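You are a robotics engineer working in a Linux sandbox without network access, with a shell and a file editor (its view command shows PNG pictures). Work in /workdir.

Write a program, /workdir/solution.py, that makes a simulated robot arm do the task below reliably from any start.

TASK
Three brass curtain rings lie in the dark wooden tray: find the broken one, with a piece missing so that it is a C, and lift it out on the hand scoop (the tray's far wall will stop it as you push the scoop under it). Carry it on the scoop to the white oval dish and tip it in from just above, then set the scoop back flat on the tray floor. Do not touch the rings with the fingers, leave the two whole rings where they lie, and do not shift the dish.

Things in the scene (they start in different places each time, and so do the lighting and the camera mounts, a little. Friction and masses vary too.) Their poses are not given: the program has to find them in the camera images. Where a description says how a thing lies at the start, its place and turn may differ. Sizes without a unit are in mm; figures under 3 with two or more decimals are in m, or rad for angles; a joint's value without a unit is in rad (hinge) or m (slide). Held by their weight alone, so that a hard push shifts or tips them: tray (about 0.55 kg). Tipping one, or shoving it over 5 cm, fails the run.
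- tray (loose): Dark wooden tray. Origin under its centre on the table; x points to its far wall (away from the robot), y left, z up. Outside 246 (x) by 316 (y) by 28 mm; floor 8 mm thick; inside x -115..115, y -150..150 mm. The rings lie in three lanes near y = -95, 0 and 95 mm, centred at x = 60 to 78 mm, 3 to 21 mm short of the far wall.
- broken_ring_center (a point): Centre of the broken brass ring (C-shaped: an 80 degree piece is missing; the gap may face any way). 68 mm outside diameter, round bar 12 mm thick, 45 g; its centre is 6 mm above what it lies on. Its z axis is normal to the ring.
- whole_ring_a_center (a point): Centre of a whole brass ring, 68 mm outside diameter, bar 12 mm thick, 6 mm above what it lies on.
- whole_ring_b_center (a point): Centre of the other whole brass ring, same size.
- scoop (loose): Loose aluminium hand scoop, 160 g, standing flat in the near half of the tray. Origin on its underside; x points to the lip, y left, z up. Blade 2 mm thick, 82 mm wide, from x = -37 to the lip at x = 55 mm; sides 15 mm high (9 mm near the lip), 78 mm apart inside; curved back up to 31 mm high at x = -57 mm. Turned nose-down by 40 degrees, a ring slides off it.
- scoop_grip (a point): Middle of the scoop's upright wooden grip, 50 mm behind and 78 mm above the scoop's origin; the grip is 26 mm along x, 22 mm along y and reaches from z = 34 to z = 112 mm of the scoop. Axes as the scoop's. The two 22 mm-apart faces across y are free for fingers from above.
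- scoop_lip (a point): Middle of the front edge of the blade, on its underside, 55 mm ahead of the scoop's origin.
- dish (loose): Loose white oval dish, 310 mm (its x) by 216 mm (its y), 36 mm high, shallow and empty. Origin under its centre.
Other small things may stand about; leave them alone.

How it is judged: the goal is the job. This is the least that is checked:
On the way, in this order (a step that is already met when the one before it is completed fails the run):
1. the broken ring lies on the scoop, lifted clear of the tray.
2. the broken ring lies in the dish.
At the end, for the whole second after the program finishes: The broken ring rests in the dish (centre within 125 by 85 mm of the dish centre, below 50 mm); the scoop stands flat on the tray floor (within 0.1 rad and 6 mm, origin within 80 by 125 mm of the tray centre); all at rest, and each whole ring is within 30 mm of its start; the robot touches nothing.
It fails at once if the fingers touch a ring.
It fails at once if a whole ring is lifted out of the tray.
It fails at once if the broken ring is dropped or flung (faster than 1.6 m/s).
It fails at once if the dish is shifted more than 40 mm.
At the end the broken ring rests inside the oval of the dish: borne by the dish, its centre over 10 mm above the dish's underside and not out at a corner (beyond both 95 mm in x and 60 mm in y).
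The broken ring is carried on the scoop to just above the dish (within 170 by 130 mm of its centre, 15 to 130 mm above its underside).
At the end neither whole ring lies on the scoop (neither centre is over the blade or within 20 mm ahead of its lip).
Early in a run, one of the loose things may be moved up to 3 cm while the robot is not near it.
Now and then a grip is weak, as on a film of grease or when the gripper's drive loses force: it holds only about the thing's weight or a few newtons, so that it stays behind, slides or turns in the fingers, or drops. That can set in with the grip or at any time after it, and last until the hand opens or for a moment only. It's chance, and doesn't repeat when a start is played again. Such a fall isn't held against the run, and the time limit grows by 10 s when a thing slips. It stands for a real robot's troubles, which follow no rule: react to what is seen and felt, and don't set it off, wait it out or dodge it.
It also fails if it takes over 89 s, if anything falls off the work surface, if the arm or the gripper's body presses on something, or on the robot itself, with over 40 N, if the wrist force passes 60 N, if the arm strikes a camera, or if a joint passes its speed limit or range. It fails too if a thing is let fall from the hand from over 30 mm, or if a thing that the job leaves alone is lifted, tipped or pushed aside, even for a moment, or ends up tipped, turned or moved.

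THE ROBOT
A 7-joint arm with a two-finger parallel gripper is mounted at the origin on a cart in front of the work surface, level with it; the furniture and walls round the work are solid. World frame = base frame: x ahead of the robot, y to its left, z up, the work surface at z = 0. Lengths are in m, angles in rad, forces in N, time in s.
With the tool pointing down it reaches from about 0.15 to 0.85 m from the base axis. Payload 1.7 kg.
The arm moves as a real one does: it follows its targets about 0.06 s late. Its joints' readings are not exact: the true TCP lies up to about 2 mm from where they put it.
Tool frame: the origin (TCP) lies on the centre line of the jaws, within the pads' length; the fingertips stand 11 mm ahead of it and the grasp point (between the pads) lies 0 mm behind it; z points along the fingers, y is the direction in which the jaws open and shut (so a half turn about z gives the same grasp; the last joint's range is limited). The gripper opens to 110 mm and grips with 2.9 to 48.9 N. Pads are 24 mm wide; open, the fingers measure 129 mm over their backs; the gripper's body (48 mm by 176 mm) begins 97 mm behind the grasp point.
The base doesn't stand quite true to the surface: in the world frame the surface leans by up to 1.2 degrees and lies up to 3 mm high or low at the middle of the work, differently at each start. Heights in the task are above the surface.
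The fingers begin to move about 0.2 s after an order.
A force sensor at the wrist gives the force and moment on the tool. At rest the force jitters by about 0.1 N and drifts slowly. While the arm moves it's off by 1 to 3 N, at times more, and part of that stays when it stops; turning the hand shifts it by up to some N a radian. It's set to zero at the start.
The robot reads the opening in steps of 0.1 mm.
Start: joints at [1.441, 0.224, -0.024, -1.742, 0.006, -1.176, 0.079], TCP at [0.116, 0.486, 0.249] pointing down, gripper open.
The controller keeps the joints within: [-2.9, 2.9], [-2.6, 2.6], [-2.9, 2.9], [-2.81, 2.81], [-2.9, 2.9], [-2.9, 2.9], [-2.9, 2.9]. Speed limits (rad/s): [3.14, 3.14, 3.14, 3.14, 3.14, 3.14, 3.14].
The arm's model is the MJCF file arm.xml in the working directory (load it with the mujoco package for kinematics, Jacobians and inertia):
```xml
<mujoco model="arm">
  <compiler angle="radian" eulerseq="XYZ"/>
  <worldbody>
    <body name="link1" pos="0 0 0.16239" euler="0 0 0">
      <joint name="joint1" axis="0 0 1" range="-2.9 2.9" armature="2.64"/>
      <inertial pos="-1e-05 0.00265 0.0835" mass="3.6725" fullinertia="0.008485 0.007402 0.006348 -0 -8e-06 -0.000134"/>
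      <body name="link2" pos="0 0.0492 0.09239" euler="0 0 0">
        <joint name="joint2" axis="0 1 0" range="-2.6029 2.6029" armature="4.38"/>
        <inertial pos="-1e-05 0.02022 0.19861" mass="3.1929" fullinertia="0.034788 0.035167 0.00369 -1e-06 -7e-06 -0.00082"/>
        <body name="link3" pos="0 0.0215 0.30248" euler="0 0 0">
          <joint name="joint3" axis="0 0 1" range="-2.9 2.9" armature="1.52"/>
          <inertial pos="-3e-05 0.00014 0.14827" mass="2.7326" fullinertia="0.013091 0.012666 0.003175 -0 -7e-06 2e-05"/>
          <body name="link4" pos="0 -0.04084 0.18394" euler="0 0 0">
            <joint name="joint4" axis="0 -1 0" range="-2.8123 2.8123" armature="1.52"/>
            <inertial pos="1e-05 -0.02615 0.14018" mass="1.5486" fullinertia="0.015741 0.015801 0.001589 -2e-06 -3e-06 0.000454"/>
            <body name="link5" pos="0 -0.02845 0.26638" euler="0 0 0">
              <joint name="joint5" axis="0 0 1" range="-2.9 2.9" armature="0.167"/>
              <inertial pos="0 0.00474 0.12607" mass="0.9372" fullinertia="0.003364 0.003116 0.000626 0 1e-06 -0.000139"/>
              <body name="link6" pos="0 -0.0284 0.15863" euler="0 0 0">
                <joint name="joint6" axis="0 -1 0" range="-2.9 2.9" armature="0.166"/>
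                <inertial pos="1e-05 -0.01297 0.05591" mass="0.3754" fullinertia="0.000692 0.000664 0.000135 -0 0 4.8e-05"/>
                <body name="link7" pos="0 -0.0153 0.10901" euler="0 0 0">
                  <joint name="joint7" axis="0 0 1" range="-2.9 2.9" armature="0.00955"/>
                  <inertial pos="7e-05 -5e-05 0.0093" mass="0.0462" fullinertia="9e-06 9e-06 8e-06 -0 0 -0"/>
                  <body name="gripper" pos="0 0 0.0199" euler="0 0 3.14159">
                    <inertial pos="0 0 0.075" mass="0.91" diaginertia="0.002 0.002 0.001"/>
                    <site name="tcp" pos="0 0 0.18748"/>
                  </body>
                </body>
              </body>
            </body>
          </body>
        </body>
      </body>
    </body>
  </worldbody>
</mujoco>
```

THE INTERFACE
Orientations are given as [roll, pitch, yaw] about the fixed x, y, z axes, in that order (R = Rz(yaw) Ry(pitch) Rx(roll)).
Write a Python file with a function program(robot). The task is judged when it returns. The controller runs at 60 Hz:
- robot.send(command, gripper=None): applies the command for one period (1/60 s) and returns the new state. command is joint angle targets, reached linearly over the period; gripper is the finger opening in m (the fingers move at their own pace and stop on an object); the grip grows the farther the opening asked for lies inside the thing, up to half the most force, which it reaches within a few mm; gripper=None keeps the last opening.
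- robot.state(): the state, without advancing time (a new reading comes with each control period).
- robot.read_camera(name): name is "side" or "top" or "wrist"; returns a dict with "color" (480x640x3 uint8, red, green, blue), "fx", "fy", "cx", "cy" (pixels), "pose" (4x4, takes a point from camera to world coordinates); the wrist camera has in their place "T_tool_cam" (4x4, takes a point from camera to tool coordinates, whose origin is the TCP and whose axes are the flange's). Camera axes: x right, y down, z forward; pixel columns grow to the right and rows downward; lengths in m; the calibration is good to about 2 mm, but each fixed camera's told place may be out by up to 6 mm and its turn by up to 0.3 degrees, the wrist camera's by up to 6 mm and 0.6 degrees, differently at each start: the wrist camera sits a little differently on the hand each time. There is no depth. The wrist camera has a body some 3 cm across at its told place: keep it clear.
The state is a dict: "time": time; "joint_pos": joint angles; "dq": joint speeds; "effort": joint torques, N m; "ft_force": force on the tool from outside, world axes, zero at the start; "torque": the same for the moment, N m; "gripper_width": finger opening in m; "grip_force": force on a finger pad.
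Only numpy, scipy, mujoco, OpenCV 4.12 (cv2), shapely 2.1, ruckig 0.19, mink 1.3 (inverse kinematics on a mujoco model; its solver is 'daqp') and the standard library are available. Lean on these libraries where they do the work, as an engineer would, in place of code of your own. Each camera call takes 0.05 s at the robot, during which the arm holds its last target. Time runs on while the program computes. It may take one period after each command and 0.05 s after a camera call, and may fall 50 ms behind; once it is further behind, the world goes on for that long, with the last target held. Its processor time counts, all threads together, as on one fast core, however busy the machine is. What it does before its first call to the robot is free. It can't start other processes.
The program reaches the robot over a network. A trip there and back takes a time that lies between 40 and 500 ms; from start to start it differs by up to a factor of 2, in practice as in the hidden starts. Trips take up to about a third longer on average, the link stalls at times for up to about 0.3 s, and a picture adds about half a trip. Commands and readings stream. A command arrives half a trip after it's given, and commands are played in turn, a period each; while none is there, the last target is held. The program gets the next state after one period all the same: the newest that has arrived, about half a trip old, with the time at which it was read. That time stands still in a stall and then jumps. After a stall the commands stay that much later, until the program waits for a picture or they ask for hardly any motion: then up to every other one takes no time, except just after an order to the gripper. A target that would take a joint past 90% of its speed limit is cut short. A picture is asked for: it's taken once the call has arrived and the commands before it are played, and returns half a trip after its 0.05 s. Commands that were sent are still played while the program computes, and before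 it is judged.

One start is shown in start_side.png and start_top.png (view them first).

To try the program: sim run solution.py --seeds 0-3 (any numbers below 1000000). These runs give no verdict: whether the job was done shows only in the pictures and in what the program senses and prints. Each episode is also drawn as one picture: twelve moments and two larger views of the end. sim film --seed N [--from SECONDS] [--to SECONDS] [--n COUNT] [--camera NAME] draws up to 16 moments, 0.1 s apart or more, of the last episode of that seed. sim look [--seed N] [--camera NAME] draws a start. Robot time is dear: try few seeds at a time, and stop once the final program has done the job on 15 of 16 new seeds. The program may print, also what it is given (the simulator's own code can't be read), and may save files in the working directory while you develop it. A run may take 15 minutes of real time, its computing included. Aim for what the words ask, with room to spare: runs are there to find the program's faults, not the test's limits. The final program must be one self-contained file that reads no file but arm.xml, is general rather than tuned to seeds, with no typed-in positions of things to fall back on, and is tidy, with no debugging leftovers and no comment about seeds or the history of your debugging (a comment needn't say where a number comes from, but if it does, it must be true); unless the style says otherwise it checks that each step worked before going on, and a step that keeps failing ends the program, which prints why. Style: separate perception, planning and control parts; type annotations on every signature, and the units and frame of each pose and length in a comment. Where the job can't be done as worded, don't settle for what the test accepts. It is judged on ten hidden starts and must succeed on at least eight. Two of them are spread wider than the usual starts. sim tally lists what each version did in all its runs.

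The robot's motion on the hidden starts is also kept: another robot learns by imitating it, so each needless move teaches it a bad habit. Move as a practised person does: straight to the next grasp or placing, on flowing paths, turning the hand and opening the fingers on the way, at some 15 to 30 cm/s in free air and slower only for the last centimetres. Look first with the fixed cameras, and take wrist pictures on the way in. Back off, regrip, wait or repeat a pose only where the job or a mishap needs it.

View /workdir/start_side.png

View /workdir/start_top.png

```bash
cd /workdir; ls -la; cat arm.xml | head -5; sim --help; sim run --help; sim look --help; sim film --help; nproc; python -V
```

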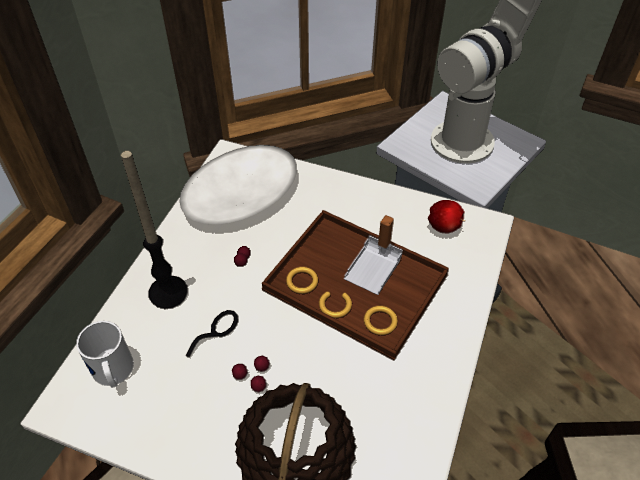

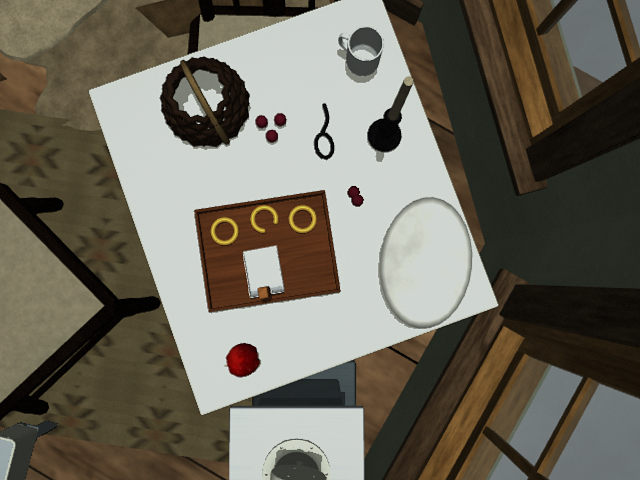

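```text
total 816
drwxr-xr-x  3 agent agent   4096 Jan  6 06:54 .
drwxr-xr-x 23 root  root    4096 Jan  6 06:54 ..
-rw-r--r--  1 agent agent   2395 Jan  1  1970 arm.xml
drwxr-xr-x  2 agent agent   4096 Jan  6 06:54 pics
-rw-r--r--  1 agent agent 386568 Jan  1  1970 start_side.png
-rw-r--r--  1 agent agent 427264 Jan  1  1970 start_top.png
<mujoco model="arm">
  <compiler angle="radian" eulerseq="XYZ"/>
  <worldbody>
    <body name="link1" pos="0 0 0.16239" euler="0 0 0">
      <joint name="joint1" axis="0 0 1" range="-2.9 2.9" armature="2.64"/>
usage: sim [-h] {run,look,film,tally} ...

positional arguments:
  {run,look,film,tally}

options:
  -h, --help            show this help message and exit
usage: sim run [-h] [--seeds SEEDS] [--film] program

positional arguments:
  program

options:
  -h, --help     show this help message and exit
  --seeds SEEDS
  --film
usage: sim look [-h] [--seed SEED] [--camera CAMERA]

options:
  -h, --help       show this help message and exit
  --seed SEED
  --camera CAMERA
usage: sim film [-h] [--seed SEED] [--from START] [--to STOP] [--n N]
                [--camera CAMERA]

options:
  -h, --help       show this help message and exit
  --seed SEED
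  --from START
  --to STOP
  --n N
  --camera CAMERA
4
Python 3.13.15
```

```bash
cd /workdir; for s in 1 2 3 4; do sim look --seed $s; done; sim look --seed 1 --camera wrist; ls pics; sim tally
```

```text
picture: /workdir/pics/look_1.png
picture: /workdir/pics/look_2.png
picture: /workdir/pics/look_3.png
picture: /workdir/pics/look_4.png
picture: /workdir/pics/look_5.png
look_1.png
look_2.png
look_3.png
look_4.png
look_5.png
no runs yet
```

View /workdir/pics/look_1.png

View /workdir/pics/look_2.png

View /workdir/pics/look_3.png

View /workdir/pics/look_5.png

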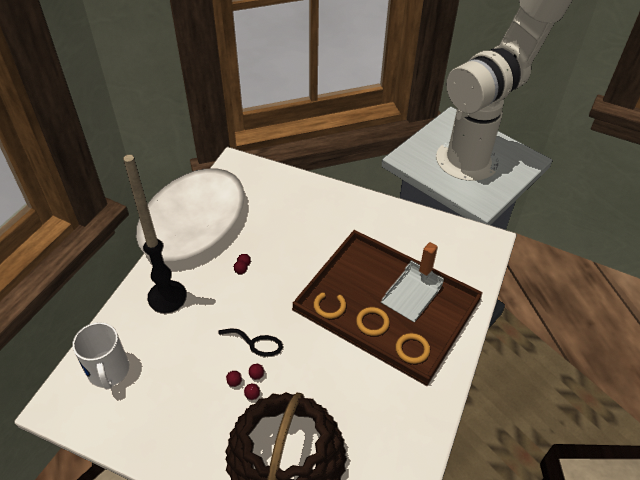

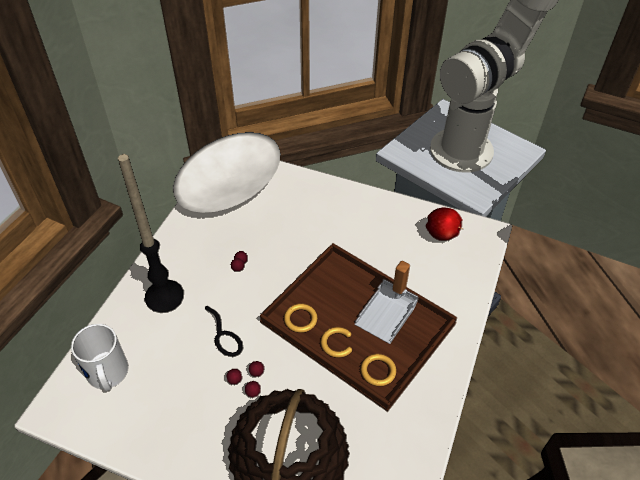

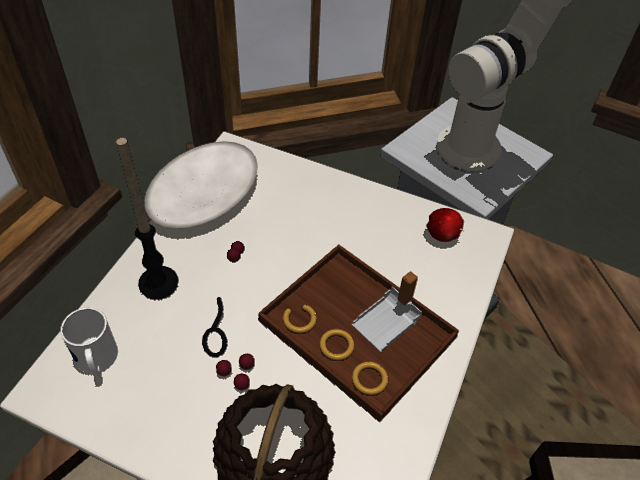

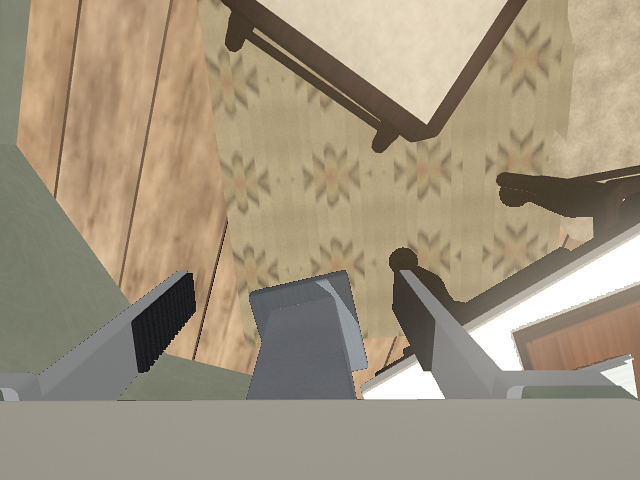

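```bash
cd /workdir; mkdir -p data; cat > probe.py <<'E'
import pickle, time, os, numpy as np
def program(robot):
    d={'s0':robot.state()}
    for n in ('top','side','wrist'):
        d[n]=robot.read_camera(n); d['t_'+n]=robot.state()['time']
    k=len(os.listdir('data'))
    pickle.dump(d,open(f'data/p{time.time_ns()}.pkl','wb'))
    np.set_printoptions(precision=4,suppress=True)
    print([d['t_'+n] for n in ('top','side','wrist')])
    if k<1:
        print(d['s0'])
        for n in ('top','side','wrist'): print(n,{k:v for k,v in d[n].items() if k!='color'})
E
time sim run probe.py --seeds 0-11; ls data
```

```text
seed 0: ran (2.1 s)
  peaks (forces smoothed over 0.04 s; joint_speed as a share of its limit): {'wrist_N': 0.02, 'joint_speed': 0.0}
  printed:
    [0.2, 0.4667, 0.725]
seed 1: ran (2.61 s)
  peaks (forces smoothed over 0.04 s; joint_speed as a share of its limit): {'wrist_N': 0.02, 'joint_speed': 0.0}
  printed:
    [0.3, 0.75, 1.1667]
seed 2: ran (2.39 s)
  peaks (forces smoothed over 0.04 s; joint_speed as a share of its limit): {'wrist_N': 0.02, 'joint_speed': 0.0}
  printed:
    [0.2583, 0.625, 0.9833]
    {'time': 0.0, 'joint_pos': array([ 1.4407,  0.2236, -0.0238, -1.743 ,  0.0058, -1.1757,  0.0792]), 'dq': array([ 0.0017,  0.0007,  0.0012, -0.0019,  0.0011,  0.0006,  0.0004]), 'effort': array([  0.0237, -21.497 ,  -0.7976,  10.3475,  -0.4605,   0.0096,
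            -0.0079]), 'ft_force': array([0., 0., 0.]), 'torque': array([ 0.0013,  0.0069, -0.0038]), 'grip_force': 0.0, 'gripper_width': 0.11031300000000001}
    top {'fx': 584.6723524340516, 'fy': 584.6723524340516, 'cx': 318.70082387196203, 'cy': 243.31049385310052, 'pose': array([[-0.0294, -0.998 ,  0.0551,  0.4602],
           [-0.9994,  0.0304,  0.0167, -0.0759],
           [-0.0183, -0.0546, -0.9983,  1.4159],
           [ 0.    ,  0.    ,  0.    ,  1.    ]])}
    side {'fx': 654.5983054299205, 'fy': 654.5983054299205, 'cx': 302.3008042851267, 'cy': 239.3378197416093, 'pose': array([[-0.6753,  0.5726, -0.4649,  1.1907],
           [ 0.7375,  0.5203, -0.4306,  0.5439],
           [-0.0047, -0.6336, -0.7736,  1.1423],
           [ 0.    ,  0.    ,  0.    ,  1.    ]])}
    wrist {'fx': 339.01929433305867, 'fy': 339.01929433305867, 'cx': 317.4690089722157, 'cy': 239.47691601469825, 'T_tool_cam': array([[ 0.0004, -0.9725, -0.2328,  0.0683],
           [ 1.    ,  0.0002,  0.0011,  0.0107],
           [-0.001 , -0.2328,  0.9725, -0.1671],
           [ 0.    ,  0.    ,  0.    ,  1.    ]])}
seed 3: ran (2.52 s)
  peaks (forces smoothed over 0.04 s; joint_speed as a share of its limit): {'wrist_N': 0.02, 'joint_speed': 0.0}
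  printed:
    [0.2833, 0.6917, 1.1]
seed 4: ran (2.39 s)
  peaks (forces smoothed over 0.04 s; joint_speed as a share of its limit): {'wrist_N': 0.02, 'joint_speed': 0.0}
  printed:
    [0.2667, 0.625, 0.9833]
seed 5: ran (2.25 s)
  peaks (forces smoothed over 0.04 s; joint_speed as a share of its limit): {'wrist_N': 0.03, 'joint_speed': 0.0}
  printed:
    [0.2333, 0.55, 0.85]
seed 6: ran (2.74 s)
  peaks (forces smoothed over 0.04 s; joint_speed as a share of its limit): {'wrist_N': 0.02, 'joint_speed': 0.0}
  printed:
    [0.3083, 0.75, 1.3083]
seed 7: ran (2.48 s)
  peaks (forces smoothed over 0.04 s; joint_speed as a share of its limit): {'wrist_N': 0.02, 'joint_speed': 0.0}
  printed:
    [0.2833, 0.6833, 1.0667]
seed 8: ran (2.41 s)
  peaks (forces smoothed over 0.04 s; joint_speed as a share of its limit): {'wrist_N': 0.02, 'joint_speed': 0.0}
  printed:
    [0.2917, 0.65, 1.0083]
seed 9: ran (2.24 s)
  peaks (forces smoothed over 0.04 s; joint_speed as a share of its limit): {'wrist_N': 0.03, 'joint_speed': 0.0}
  printed:
    [0.225, 0.5333, 0.8583]
seed 10: ran (2.63 s)
  peaks (forces smoothed over 0.04 s; joint_speed as a share of its limit): {'wrist_N': 0.03, 'joint_speed': 0.0}
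  printed:
    [0.3, 0.7667, 1.175]
seed 11: ran (2.17 s)
  peaks (forces smoothed over 0.04 s; joint_speed as a share of its limit): {'wrist_N': 0.02, 'joint_speed': 0.0}
  printed:
    [0.2167, 0.5, 0.7917]
12 run
p1799218505199080026.pkl
p1799218505324606088.pkl
p1799218505481371159.pkl
p1799218505876492285.pkl
p1799218511890444897.pkl
p1799218512430504805.pkl
p1799218513234477567.pkl
p1799218514326912552.pkl
p1799218519064202999.pkl
p1799218520149103635.pkl
p1799218520192646382.pkl
p1799218520588090379.pkl

real	0m21.672s
user	0m0.032s
sys	0m0.004s
```

```bash
cd /workdir; cat > mont.py <<'E'
import pickle,glob,cv2,numpy as np
fs=sorted(glob.glob('data/p*.pkl'))
D=[pickle.load(open(f,'rb')) for f in fs]
print([d['t_top'] for d in D])
for n in ('top','side'):
    ims=[d[n]['color'][:,:,::-1] for d in D]
    m=np.vstack([np.hstack(ims[i*3:i*3+3]) for i in range(4)])
    cv2.imwrite(f'pics/m_{n}.png',m)
for d in D: print(d['top']['pose'][:3,3].round(3),d['top']['fx'],d['wrist']['T_tool_cam'][:3,3].round(4), d['wrist']['fx'],d['wrist']['cx'])
im=D[0]['top']['color'][:,:,::-1]
cv2.imwrite('pics/z.png',cv2.resize(im[150:380,150:500],None,fx=4,fy=4,interpolation=cv2.INTER_NEAREST))
E
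python mont.py
```

View /workdir/pics/m_top.png

View /workdir/pics/m_side.png

View /workdir/pics/z.png

```text
[0.2583, 0.2833, 0.3, 0.2, 0.2667, 0.2333, 0.3083, 0.2833, 0.2917, 0.225, 0.3, 0.2167]
[ 0.46  -0.076  1.416] 584.6723524340516 [ 0.0683  0.0107 -0.1671] 339.01929433305867 317.4690089722157
[ 0.452 -0.065  1.408] 584.6723524340516 [ 0.0683  0.0107 -0.1672] 339.01929433305867 317.4690089722157
[ 0.502 -0.047  1.389] 584.6723524340516 [ 0.0683  0.0107 -0.1671] 339.01929433305867 317.4690089722157
[ 0.48  -0.054  1.395] 584.6723524340516 [ 0.0683  0.0107 -0.1672] 339.01929433305867 317.4690089722157
[ 0.497 -0.046  1.388] 584.6723524340516 [ 0.0683  0.0107 -0.1671] 339.01929433305867 317.4690089722157
[ 0.456 -0.075  1.414] 584.6723524340516 [ 0.0683  0.0107 -0.1671] 339.01929433305867 317.4690089722157
[ 0.484 -0.074  1.419] 584.6723524340516 [ 0.0683  0.0107 -0.1672] 339.01929433305867 317.4690089722157
[ 0.467 -0.062  1.386] 584.6723524340516 [ 0.0683  0.0106 -0.1671] 339.01929433305867 317.4690089722157
[ 0.464 -0.042  1.407] 584.6723524340516 [ 0.0683  0.0107 -0.1671] 339.01929433305867 317.4690089722157
[ 0.472 -0.045  1.412] 584.6723524340516 [ 0.0683  0.0107 -0.1671] 339.01929433305867 317.4690089722157
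[ 0.487 -0.065  1.421] 584.6723524340516 [ 0.0683  0.0107 -0.1672] 339.01929433305867 317.4690089722157
[ 0.446 -0.043  1.382] 584.6723524340516 [ 0.0683  0.0107 -0.1671] 339.01929433305867 317.4690089722157
```

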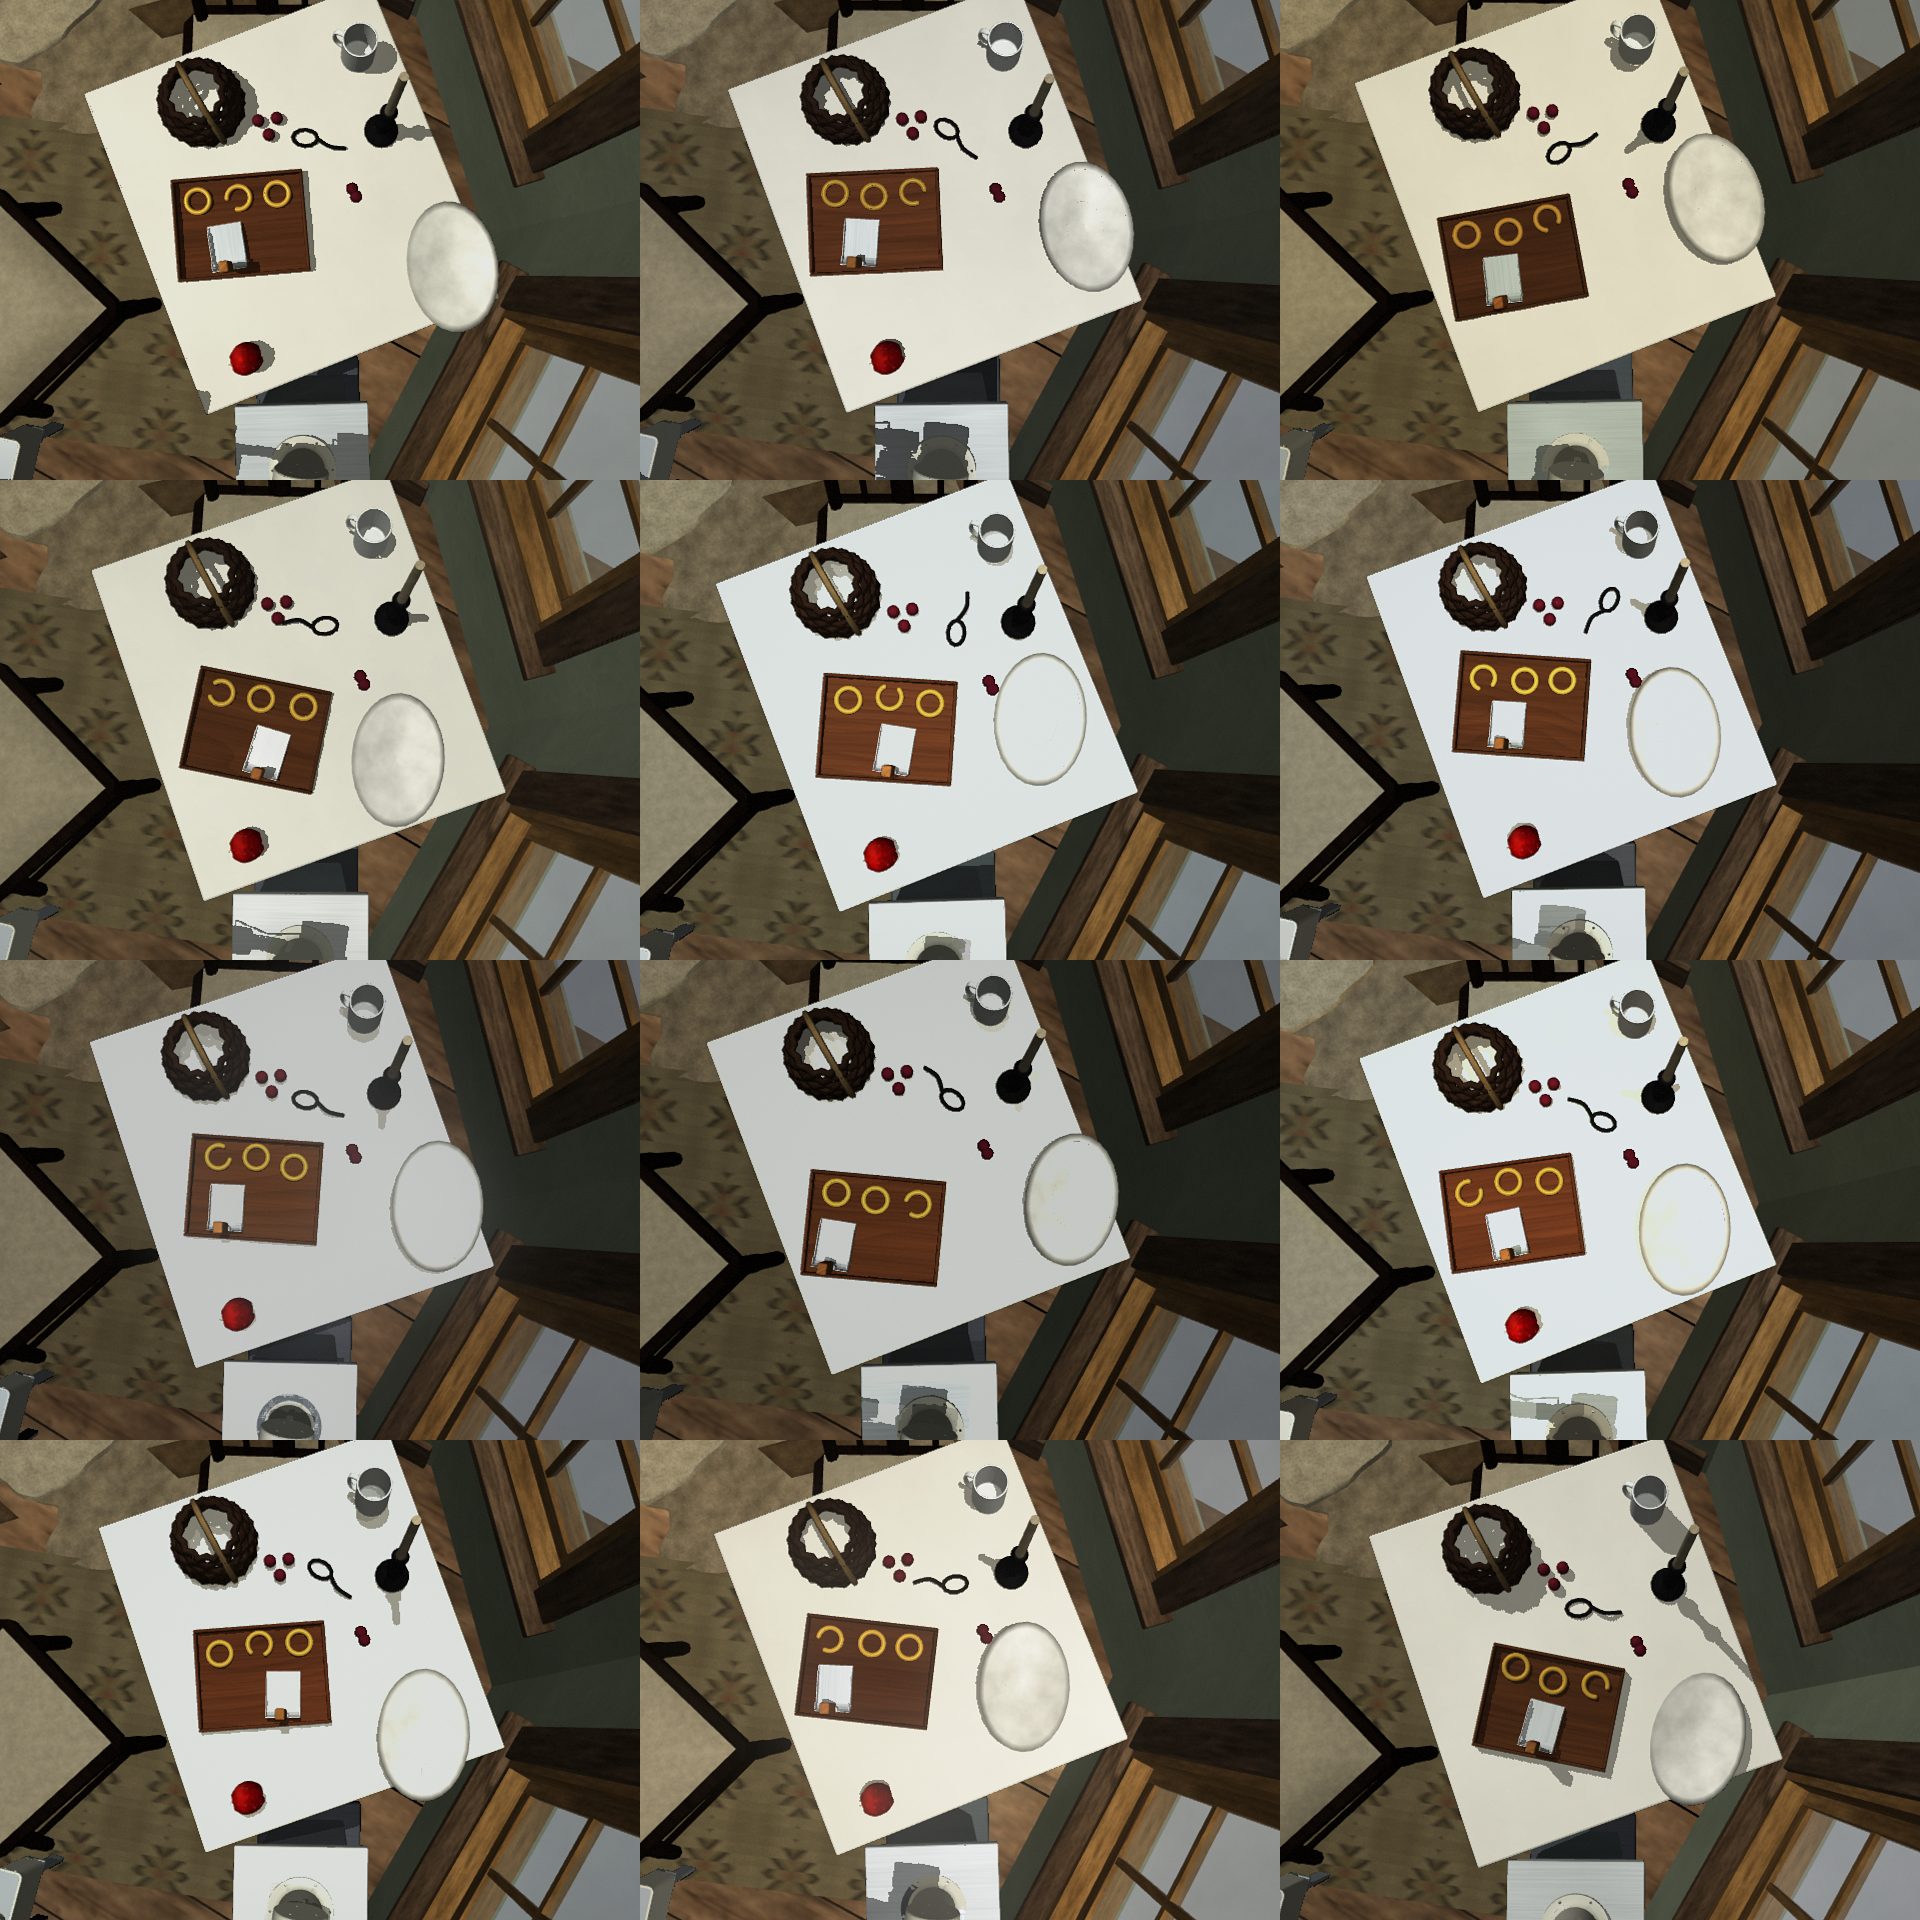

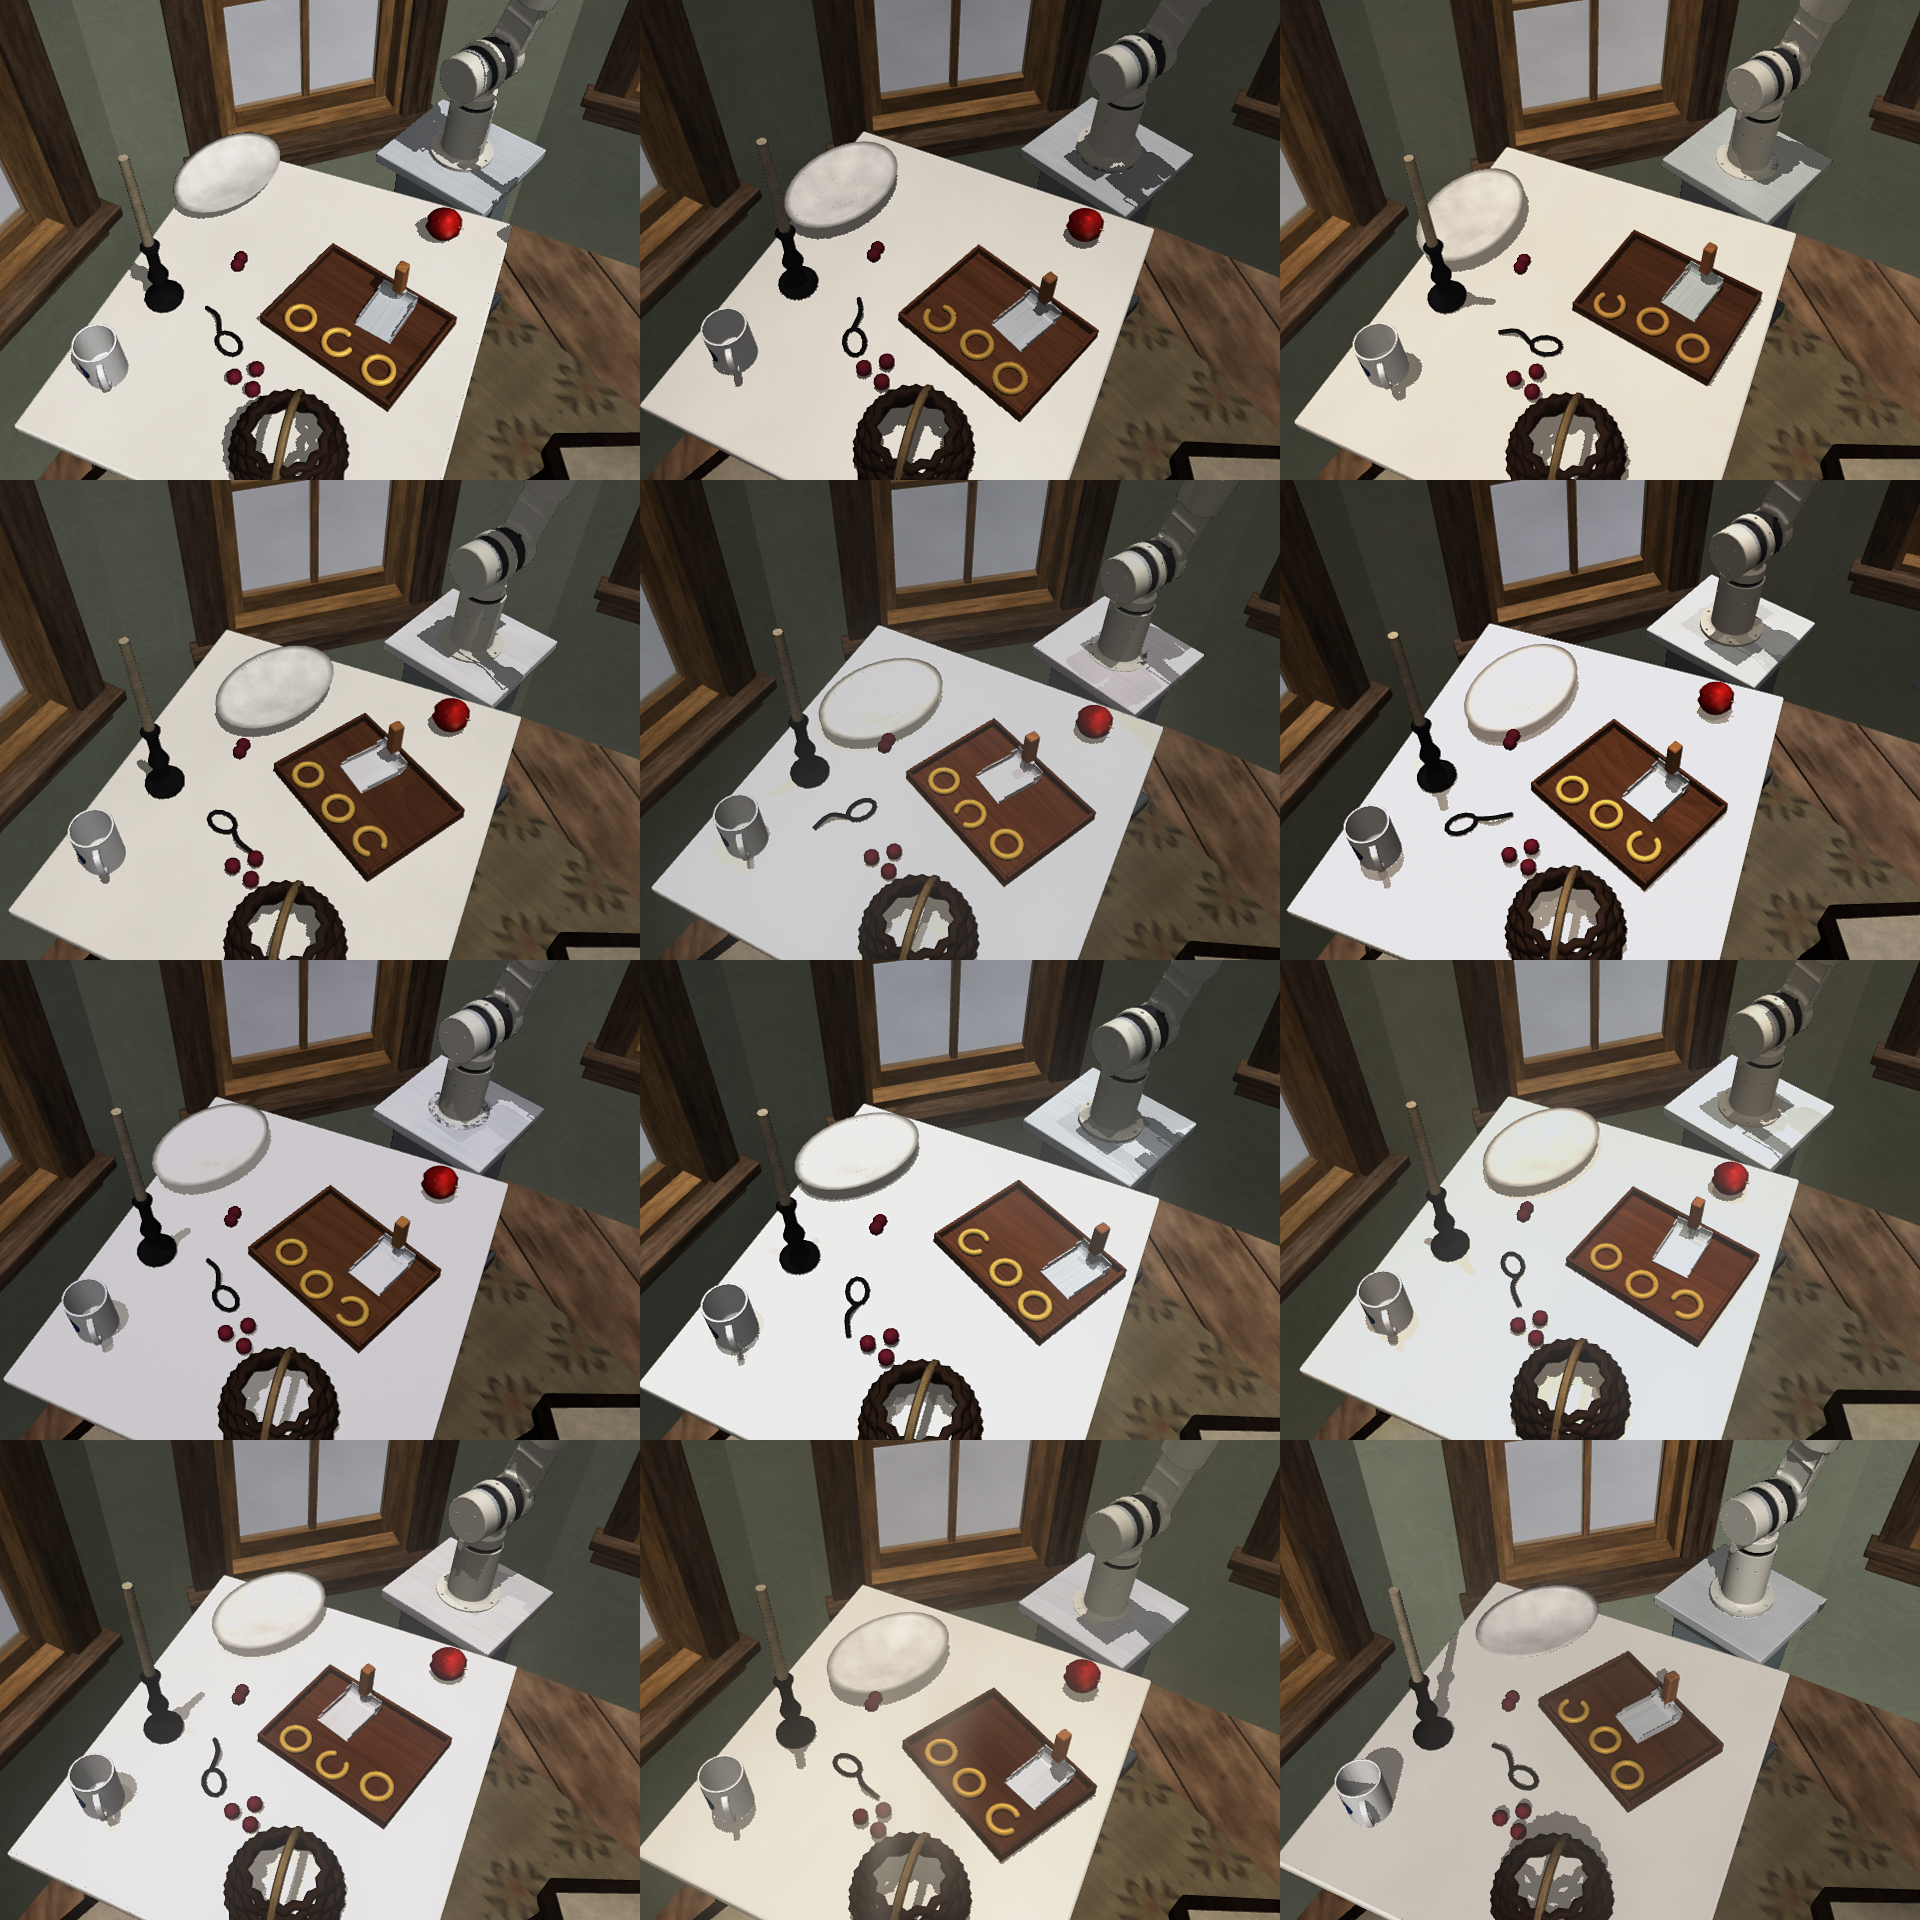

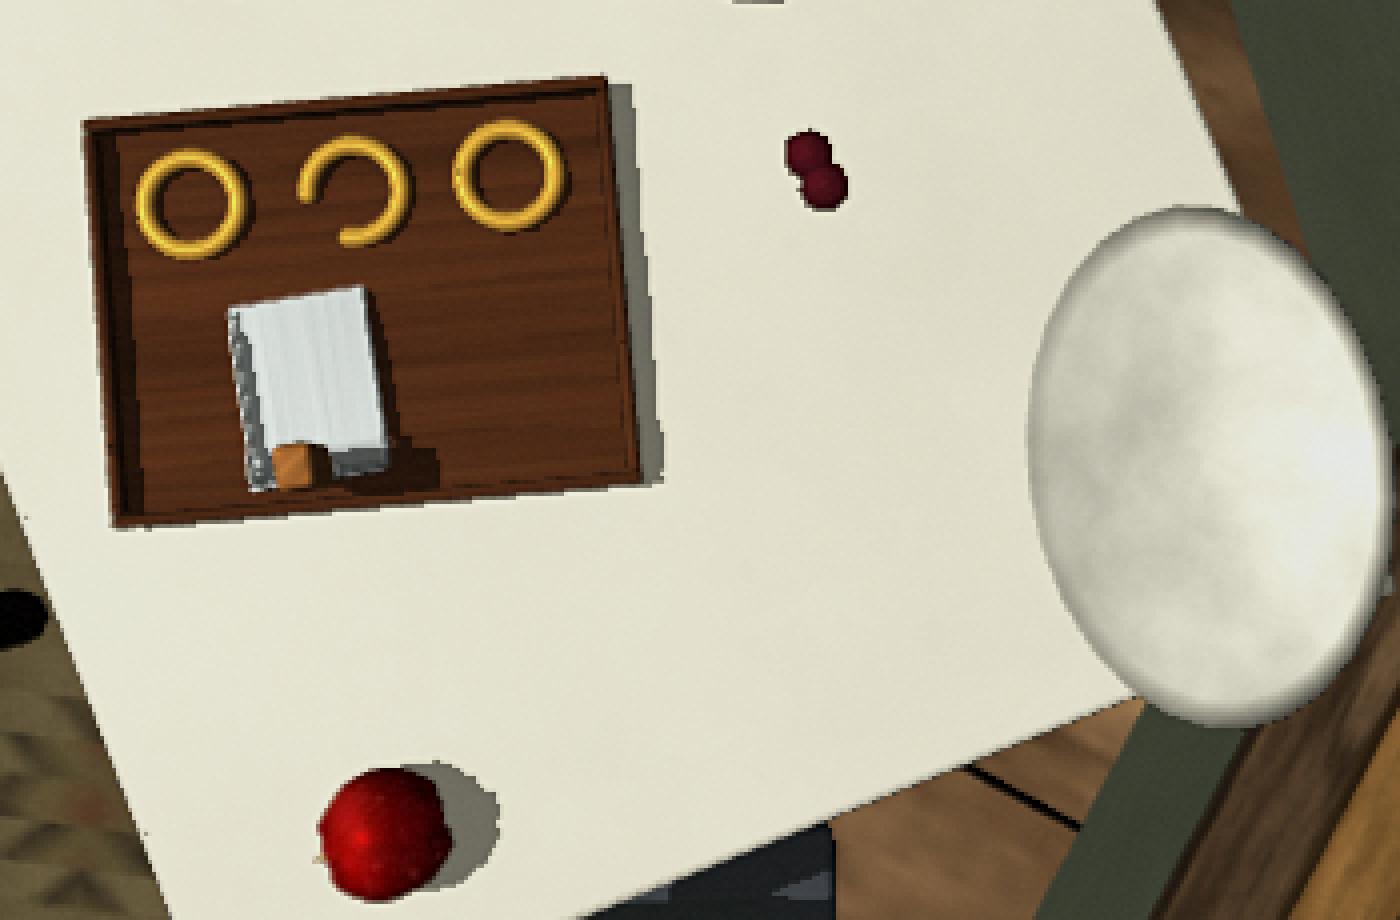

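```bash
cd /workdir; cat > chk.py <<'E'
import pickle,glob,cv2,numpy as np,mujoco,mink,time
from scipy.spatial.transform import Rotation as R
np.set_printoptions(precision=3,suppress=True)
D=[pickle.load(open(f,'rb')) for f in sorted(glob.glob('data/p*.pkl'))]
def ray(c,u,v):
    d=c['pose'][:3,:3]@np.array([(u-c['cx'])/c['fx'],(v-c['cy'])/c['fy'],1]);return c['pose'][:3,3],d/np.linalg.norm(d)
def tri(d,a,b):
    A=np.zeros((3,3));B=np.zeros(3)
    for c,p in ((d['top'],a),(d['side'],b)):
        o,r=ray(c,*p);M=np.eye(3)-np.outer(r,r);A+=M;B+=M@o
    return np.linalg.solve(A,B)
d=D[0]
print('candle top',tri(d,(403,77),(123,157)),'base',tri(d,(381,131),(164,295)),'sill',tri(d,(520,186),(122,207)),'sill2',tri(d,(503,277),(186,163)), 'dish',tri(d,(452,266),(227,172)))
im=d['top']['color'];hsv=cv2.cvtColor(im,cv2.COLOR_RGB2HSV)
for n,(u,v) in dict(ring=(197,189),tray=(280,240),blade=(227,240),handle=(223,266),table=(300,320)).items(): print(n,im[v,u],hsv[v,u])
m=mujoco.MjModel.from_xml_path('arm.xml');c=mink.Configuration(m);q0=d['s0']['joint_pos'];c.update(q0)
print(c.get_transform_frame_to_world('tcp','site').as_matrix())
t=mink.FrameTask('tcp','site',1.,1.);p=mink.PostureTask(m,1e-3);
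for pos,yaw,pitch in (((.33,0,.08),0,-20),((.4,.1,.08),0,-20),((.45,-.1,.15),0,-30),((.6,-.4,.17),0,25),((.35,-.4,.17),0,25),((.62,-.4,.17),-.5,25)):
    c.update(np.array([0,.22,0,-1.74,0,-1.17,0]));p.set_target(c.q)
    Rm=R.from_euler('ZY',[yaw,np.radians(pitch)]).as_matrix()@np.diag([1,-1,-1])
    t.set_target(mink.SE3.from_rotation_and_translation(mink.SO3.from_matrix(Rm),np.array(pos)))
    t0=time.time()
    for i in range(50): c.integrate_inplace(mink.solve_ik(c,[t,p],.02,'daqp',damping=1e-3),.02)
    print(pos,c.q,np.linalg.norm(t.compute_error(c)),(time.time()-t0)/50)
E
python chk.py
```

```text
candle top [ 0.808 -0.217  0.389] base [ 0.81  -0.213 -0.01 ] sill [ 0.674 -0.576 -0.111] sill2 [ 0.456 -0.532 -0.085] dish [ 0.474 -0.371  0.004]
ring [233 202  75] [ 24 173 233]
tray [83 47 25] [ 11 178  83]
blade [215 220 215] [ 60   6 220]
handle [169 106  50] [ 14 180 169]
table [227 224 205] [ 26  25 227]
[[ 0.233  0.973 -0.     0.116]
 [ 0.973 -0.233 -0.001  0.486]
 [-0.001 -0.    -1.     0.249]
 [ 0.     0.     0.     1.   ]]
(0.33, 0, 0.08) [ 0.148 -0.008  0.032 -2.642 -0.356 -0.175  0.52 ] 2.1284386831150826e-05 0.00013069629669189452
(0.4, 0.1, 0.08) [ 0.425  0.154  0.014 -2.477 -0.664 -0.241  1.064] 2.3422282207536e-05 0.00011739730834960937
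(0.45, -0.1, 0.15) [-0.026  0.075 -0.184 -2.296  0.43  -0.281 -0.59 ] 1.0601988349925426e-05 0.0001181936264038086
(0.6, -0.4, 0.17) [-0.422  1.032 -0.087 -0.686 -0.126 -1.813 -0.488] 1.2177740101057215e-05 0.00011884212493896484
(0.35, -0.4, 0.17) [-0.481  0.606 -0.218 -1.517 -0.149 -1.376 -0.628] 2.8027652675880005e-06 0.00011823177337646484
(0.62, -0.4, 0.17) [-0.5    1.17  -0.073 -0.385  0.054 -2.024 -0.03 ] 2.5084474223966078e-05 0.00011882305145263672
```

```bash
cd /workdir; cat > per0.py <<'E'
import cv2,numpy as np
def K(c): return np.array([[c['fx'],0,c['cx']],[0,c['fy'],c['cy']],[0,0,1]])
def rect(c,img,z,x0,y0,nx,ny,res):
    T=np.linalg.inv(c['pose']); P=K(c)@T[:3]
    H=P@np.array([[res,0,x0],[0,res,y0],[0,0,z],[0,0,1]])
    return cv2.warpPerspective(img,H,(nx,ny),flags=cv2.INTER_LINEAR|cv2.WARP_INVERSE_MAP,borderMode=cv2.BORDER_REPLICATE)
def search(c,feat,pts,nrm,z,box,res,yaws,eps):
    x0,x1,y0,y1=box
    I=rect(c,feat,z,x0,y0,int((x1-x0)/res),int((y1-y0)/res),res)
    g=np.dstack([cv2.Sobel(I,-1,1,0),cv2.Sobel(I,-1,0,1)])/8
    g/= (np.linalg.norm(g,axis=2,keepdims=True)+eps)
    g=cv2.GaussianBlur(g,(0,0),.7)
    r=int(np.linalg.norm(pts,axis=1).max()/res)+2; best=(-1,)
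    for a in yaws:
        Rm=np.array([[np.cos(a),-np.sin(a)],[np.sin(a),np.cos(a)]])
        t=np.zeros((2*r+1,2*r+1,2),np.float32); ij=np.rint(pts@Rm.T/res).astype(int)+r
        np.add.at(t,(ij[:,1],ij[:,0]),nrm@Rm.T/len(pts))
        s=cv2.matchTemplate(g,t,cv2.TM_CCORR); _,v,_,l=cv2.minMaxLoc(s)
        if v>best[0]: best=(v,x0+(l[0]+r)*res,y0+(l[1]+r)*res,a)
    return np.array(best)
def box(x0,x1,y,n=30):
    s=np.linspace(0.03,.97,n);P=[];N=[]
    for a,b,nn in (((x0,-y),(x1,-y),(0,-1)),((x0,y),(x1,y),(0,1)),((x0,-y),(x0,y),(-1,0)),((x1,-y),(x1,y),(1,0))):
        P.append(np.array(a)+np.outer(s,np.subtract(b,a)));N.append(np.tile(nn,(n,1)))
    return np.vstack(P),np.vstack(N).astype(float)
def look(c):
    im=c['color'].astype(np.float32); gray=np.log(im[...,2]+20)
    p,n=box(-.123,.123,.158)
    t=search(c,gray,p,n,.028,(0,1,-.7,.7),.008,np.radians(np.arange(-45,46,5)),.05)
    t=search(c,gray,p,n,.028,(t[1]-.23,t[1]+.23,t[2]-.23,t[2]+.23),.002,t[3]+np.radians(np.arange(-3,3.1,.5)),.05)
    a=np.linspace(0,2*np.pi,160);p=np.c_[.151*np.cos(a),.104*np.sin(a)];n=np.c_[np.cos(a)/.151,np.sin(a)/.104];n/=np.linalg.norm(n,axis=1)[:,None]
    d=search(c,gray,p,-n,.034,(0,1,-.75,.75),.005,np.radians(np.arange(-90,90,10)),.01)
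    p,n=box(-.057,.055,.041)
    s=search(c,gray,p,-n,.015,(t[1]-.2,t[1]+.15,t[2]-.2,t[2]+.2),.002,t[3]+np.radians(np.arange(-25,25.1,1)),.05)
    hsv=cv2.cvtColor(c['color'],cv2.COLOR_RGB2HSV); m=cv2.inRange(hsv,(18,80,70),(35,255,255))
    M=rect(c,m,.014,t[1]-.2,t[2]-.2,400,400,.001)>127
    _,lab,st,_=cv2.connectedComponentsWithStats(M.astype(np.uint8));rings=[]
    for i in range(1,len(st)):
        if 900<st[i,4]<3200 and max(st[i,2:4])<80:
            yy,xx=np.nonzero(lab==i);A=np.c_[2*xx,2*yy,np.ones(len(xx))];q=np.linalg.lstsq(A,xx**2+yy**2,rcond=None)[0]
            rings.append((np.hypot(xx.mean()-q[0],yy.mean()-q[1]),t[1]-.2+q[0]*.001,t[2]-.2+q[1]*.001))
    return t,d,s,np.array(sorted(rings))
if __name__=='__main__':
    import pickle,glob,time
    np.set_printoptions(precision=3,suppress=True,linewidth=200)
    for f in sorted(glob.glob('data/p*.pkl')):
        t0=time.time();t,d,s,r=look(pickle.load(open(f,'rb'))['top'])
        Rm=np.array([[np.cos(t[3]),-np.sin(t[3])],[np.sin(t[3]),np.cos(t[3])]])
        print(t,d,s[0].round(2),(s[1:3]-t[1:3])@Rm,(s[3]-t[3]).round(2),r[:,0],((r[:,1:]-t[1:3])@Rm).ravel(),round(time.time()-t0,2))
E
python per0.py
```

```text
[0.864 0.586 0.134 0.052] [ 0.569  0.47  -0.37   0.   ] 0.69 [-0.048  0.039] 0.07 [0.235 0.253 5.651] [ 0.07   0.101  0.071 -0.092  0.069  0.002] 0.25
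[0.869 0.586 0.146 0.035] [ 0.639  0.58  -0.36   0.   ] 0.69 [-0.045  0.04 ] -0.12 [0.097 0.188 5.152] [ 0.075  0.095  0.063  0.002  0.069 -0.092] 0.24
[0.887 0.492 0.144 0.166] [ 0.646  0.625 -0.335  0.175] 0.72 [-0.045  0.034] -0.07 [0.235 0.567 6.014] [ 0.06   0.001  0.071  0.099  0.075 -0.094] 0.25
[ 0.886  0.538  0.108 -0.192] [ 0.46   0.46  -0.235  0.175] 0.7 [-0.046 -0.033] -0.12 [0.245 0.516 5.197] [ 0.076 -0.098  0.076  0.004  0.071  0.1  ] 0.24
[ 0.869  0.55   0.106 -0.096] [ 0.374  0.195 -0.53   0.   ] 0.73 [-0.046 -0.019] -0.1 [0.095 0.109 5.073] [ 0.068 -0.095  0.064  0.097  0.077  0.001] 0.24
[ 0.867  0.59   0.126 -0.096] [ 0.375  0.51  -0.245  0.349] 0.77 [-0.048  0.036] 0.0 [0.14  0.301 5.274] [ 0.061  0.001  0.068 -0.089  0.06   0.102] 0.23
[ 0.849  0.564  0.094 -0.044] [ 0.628  0.54  -0.35  -0.175] 0.68 [-0.047  0.066] 0.0 [0.224 0.248 5.15 ] [ 0.078  0.001  0.06  -0.091  0.072  0.092] 0.23
[ 0.876  0.476  0.122 -0.105] [ 0.577  0.54  -0.345 -0.349] 0.62 [-0.048  0.092] -0.09 [0.314 0.382 5.318] [ 0.074  0.096  0.065  0.003  0.064 -0.096] 0.24
[0.89  0.53  0.142 0.113] [ 0.504  0.47  -0.275  0.175] 0.74 [-0.046  0.021] 0.07 [0.119 0.434 5.681] [ 0.064 -0.097  0.076  0.     0.062  0.096] 0.24
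[0.862 0.56  0.1   0.079] [ 0.576  0.42  -0.285  0.   ] 0.81 [-0.046 -0.047] -0.05 [0.231 0.264 5.204] [ 0.063  0.099  0.077 -0.093  0.08   0.003] 0.24
[ 0.858  0.57   0.146 -0.14 ] [ 0.402  0.51  -0.235  0.175] 0.68 [-0.047  0.074] 0.07 [0.148 0.401 5.458] [ 0.07  -0.093  0.069 -0.003  0.068  0.099] 0.23
[ 0.817  0.5    0.066 -0.183] [0.482 0.285 0.145 1.047] 0.75 [-0.047  0.01 ] -0.07 [0.277 0.327 5.467] [ 0.077  0.095  0.062  0.003  0.072 -0.097] 0.23
```

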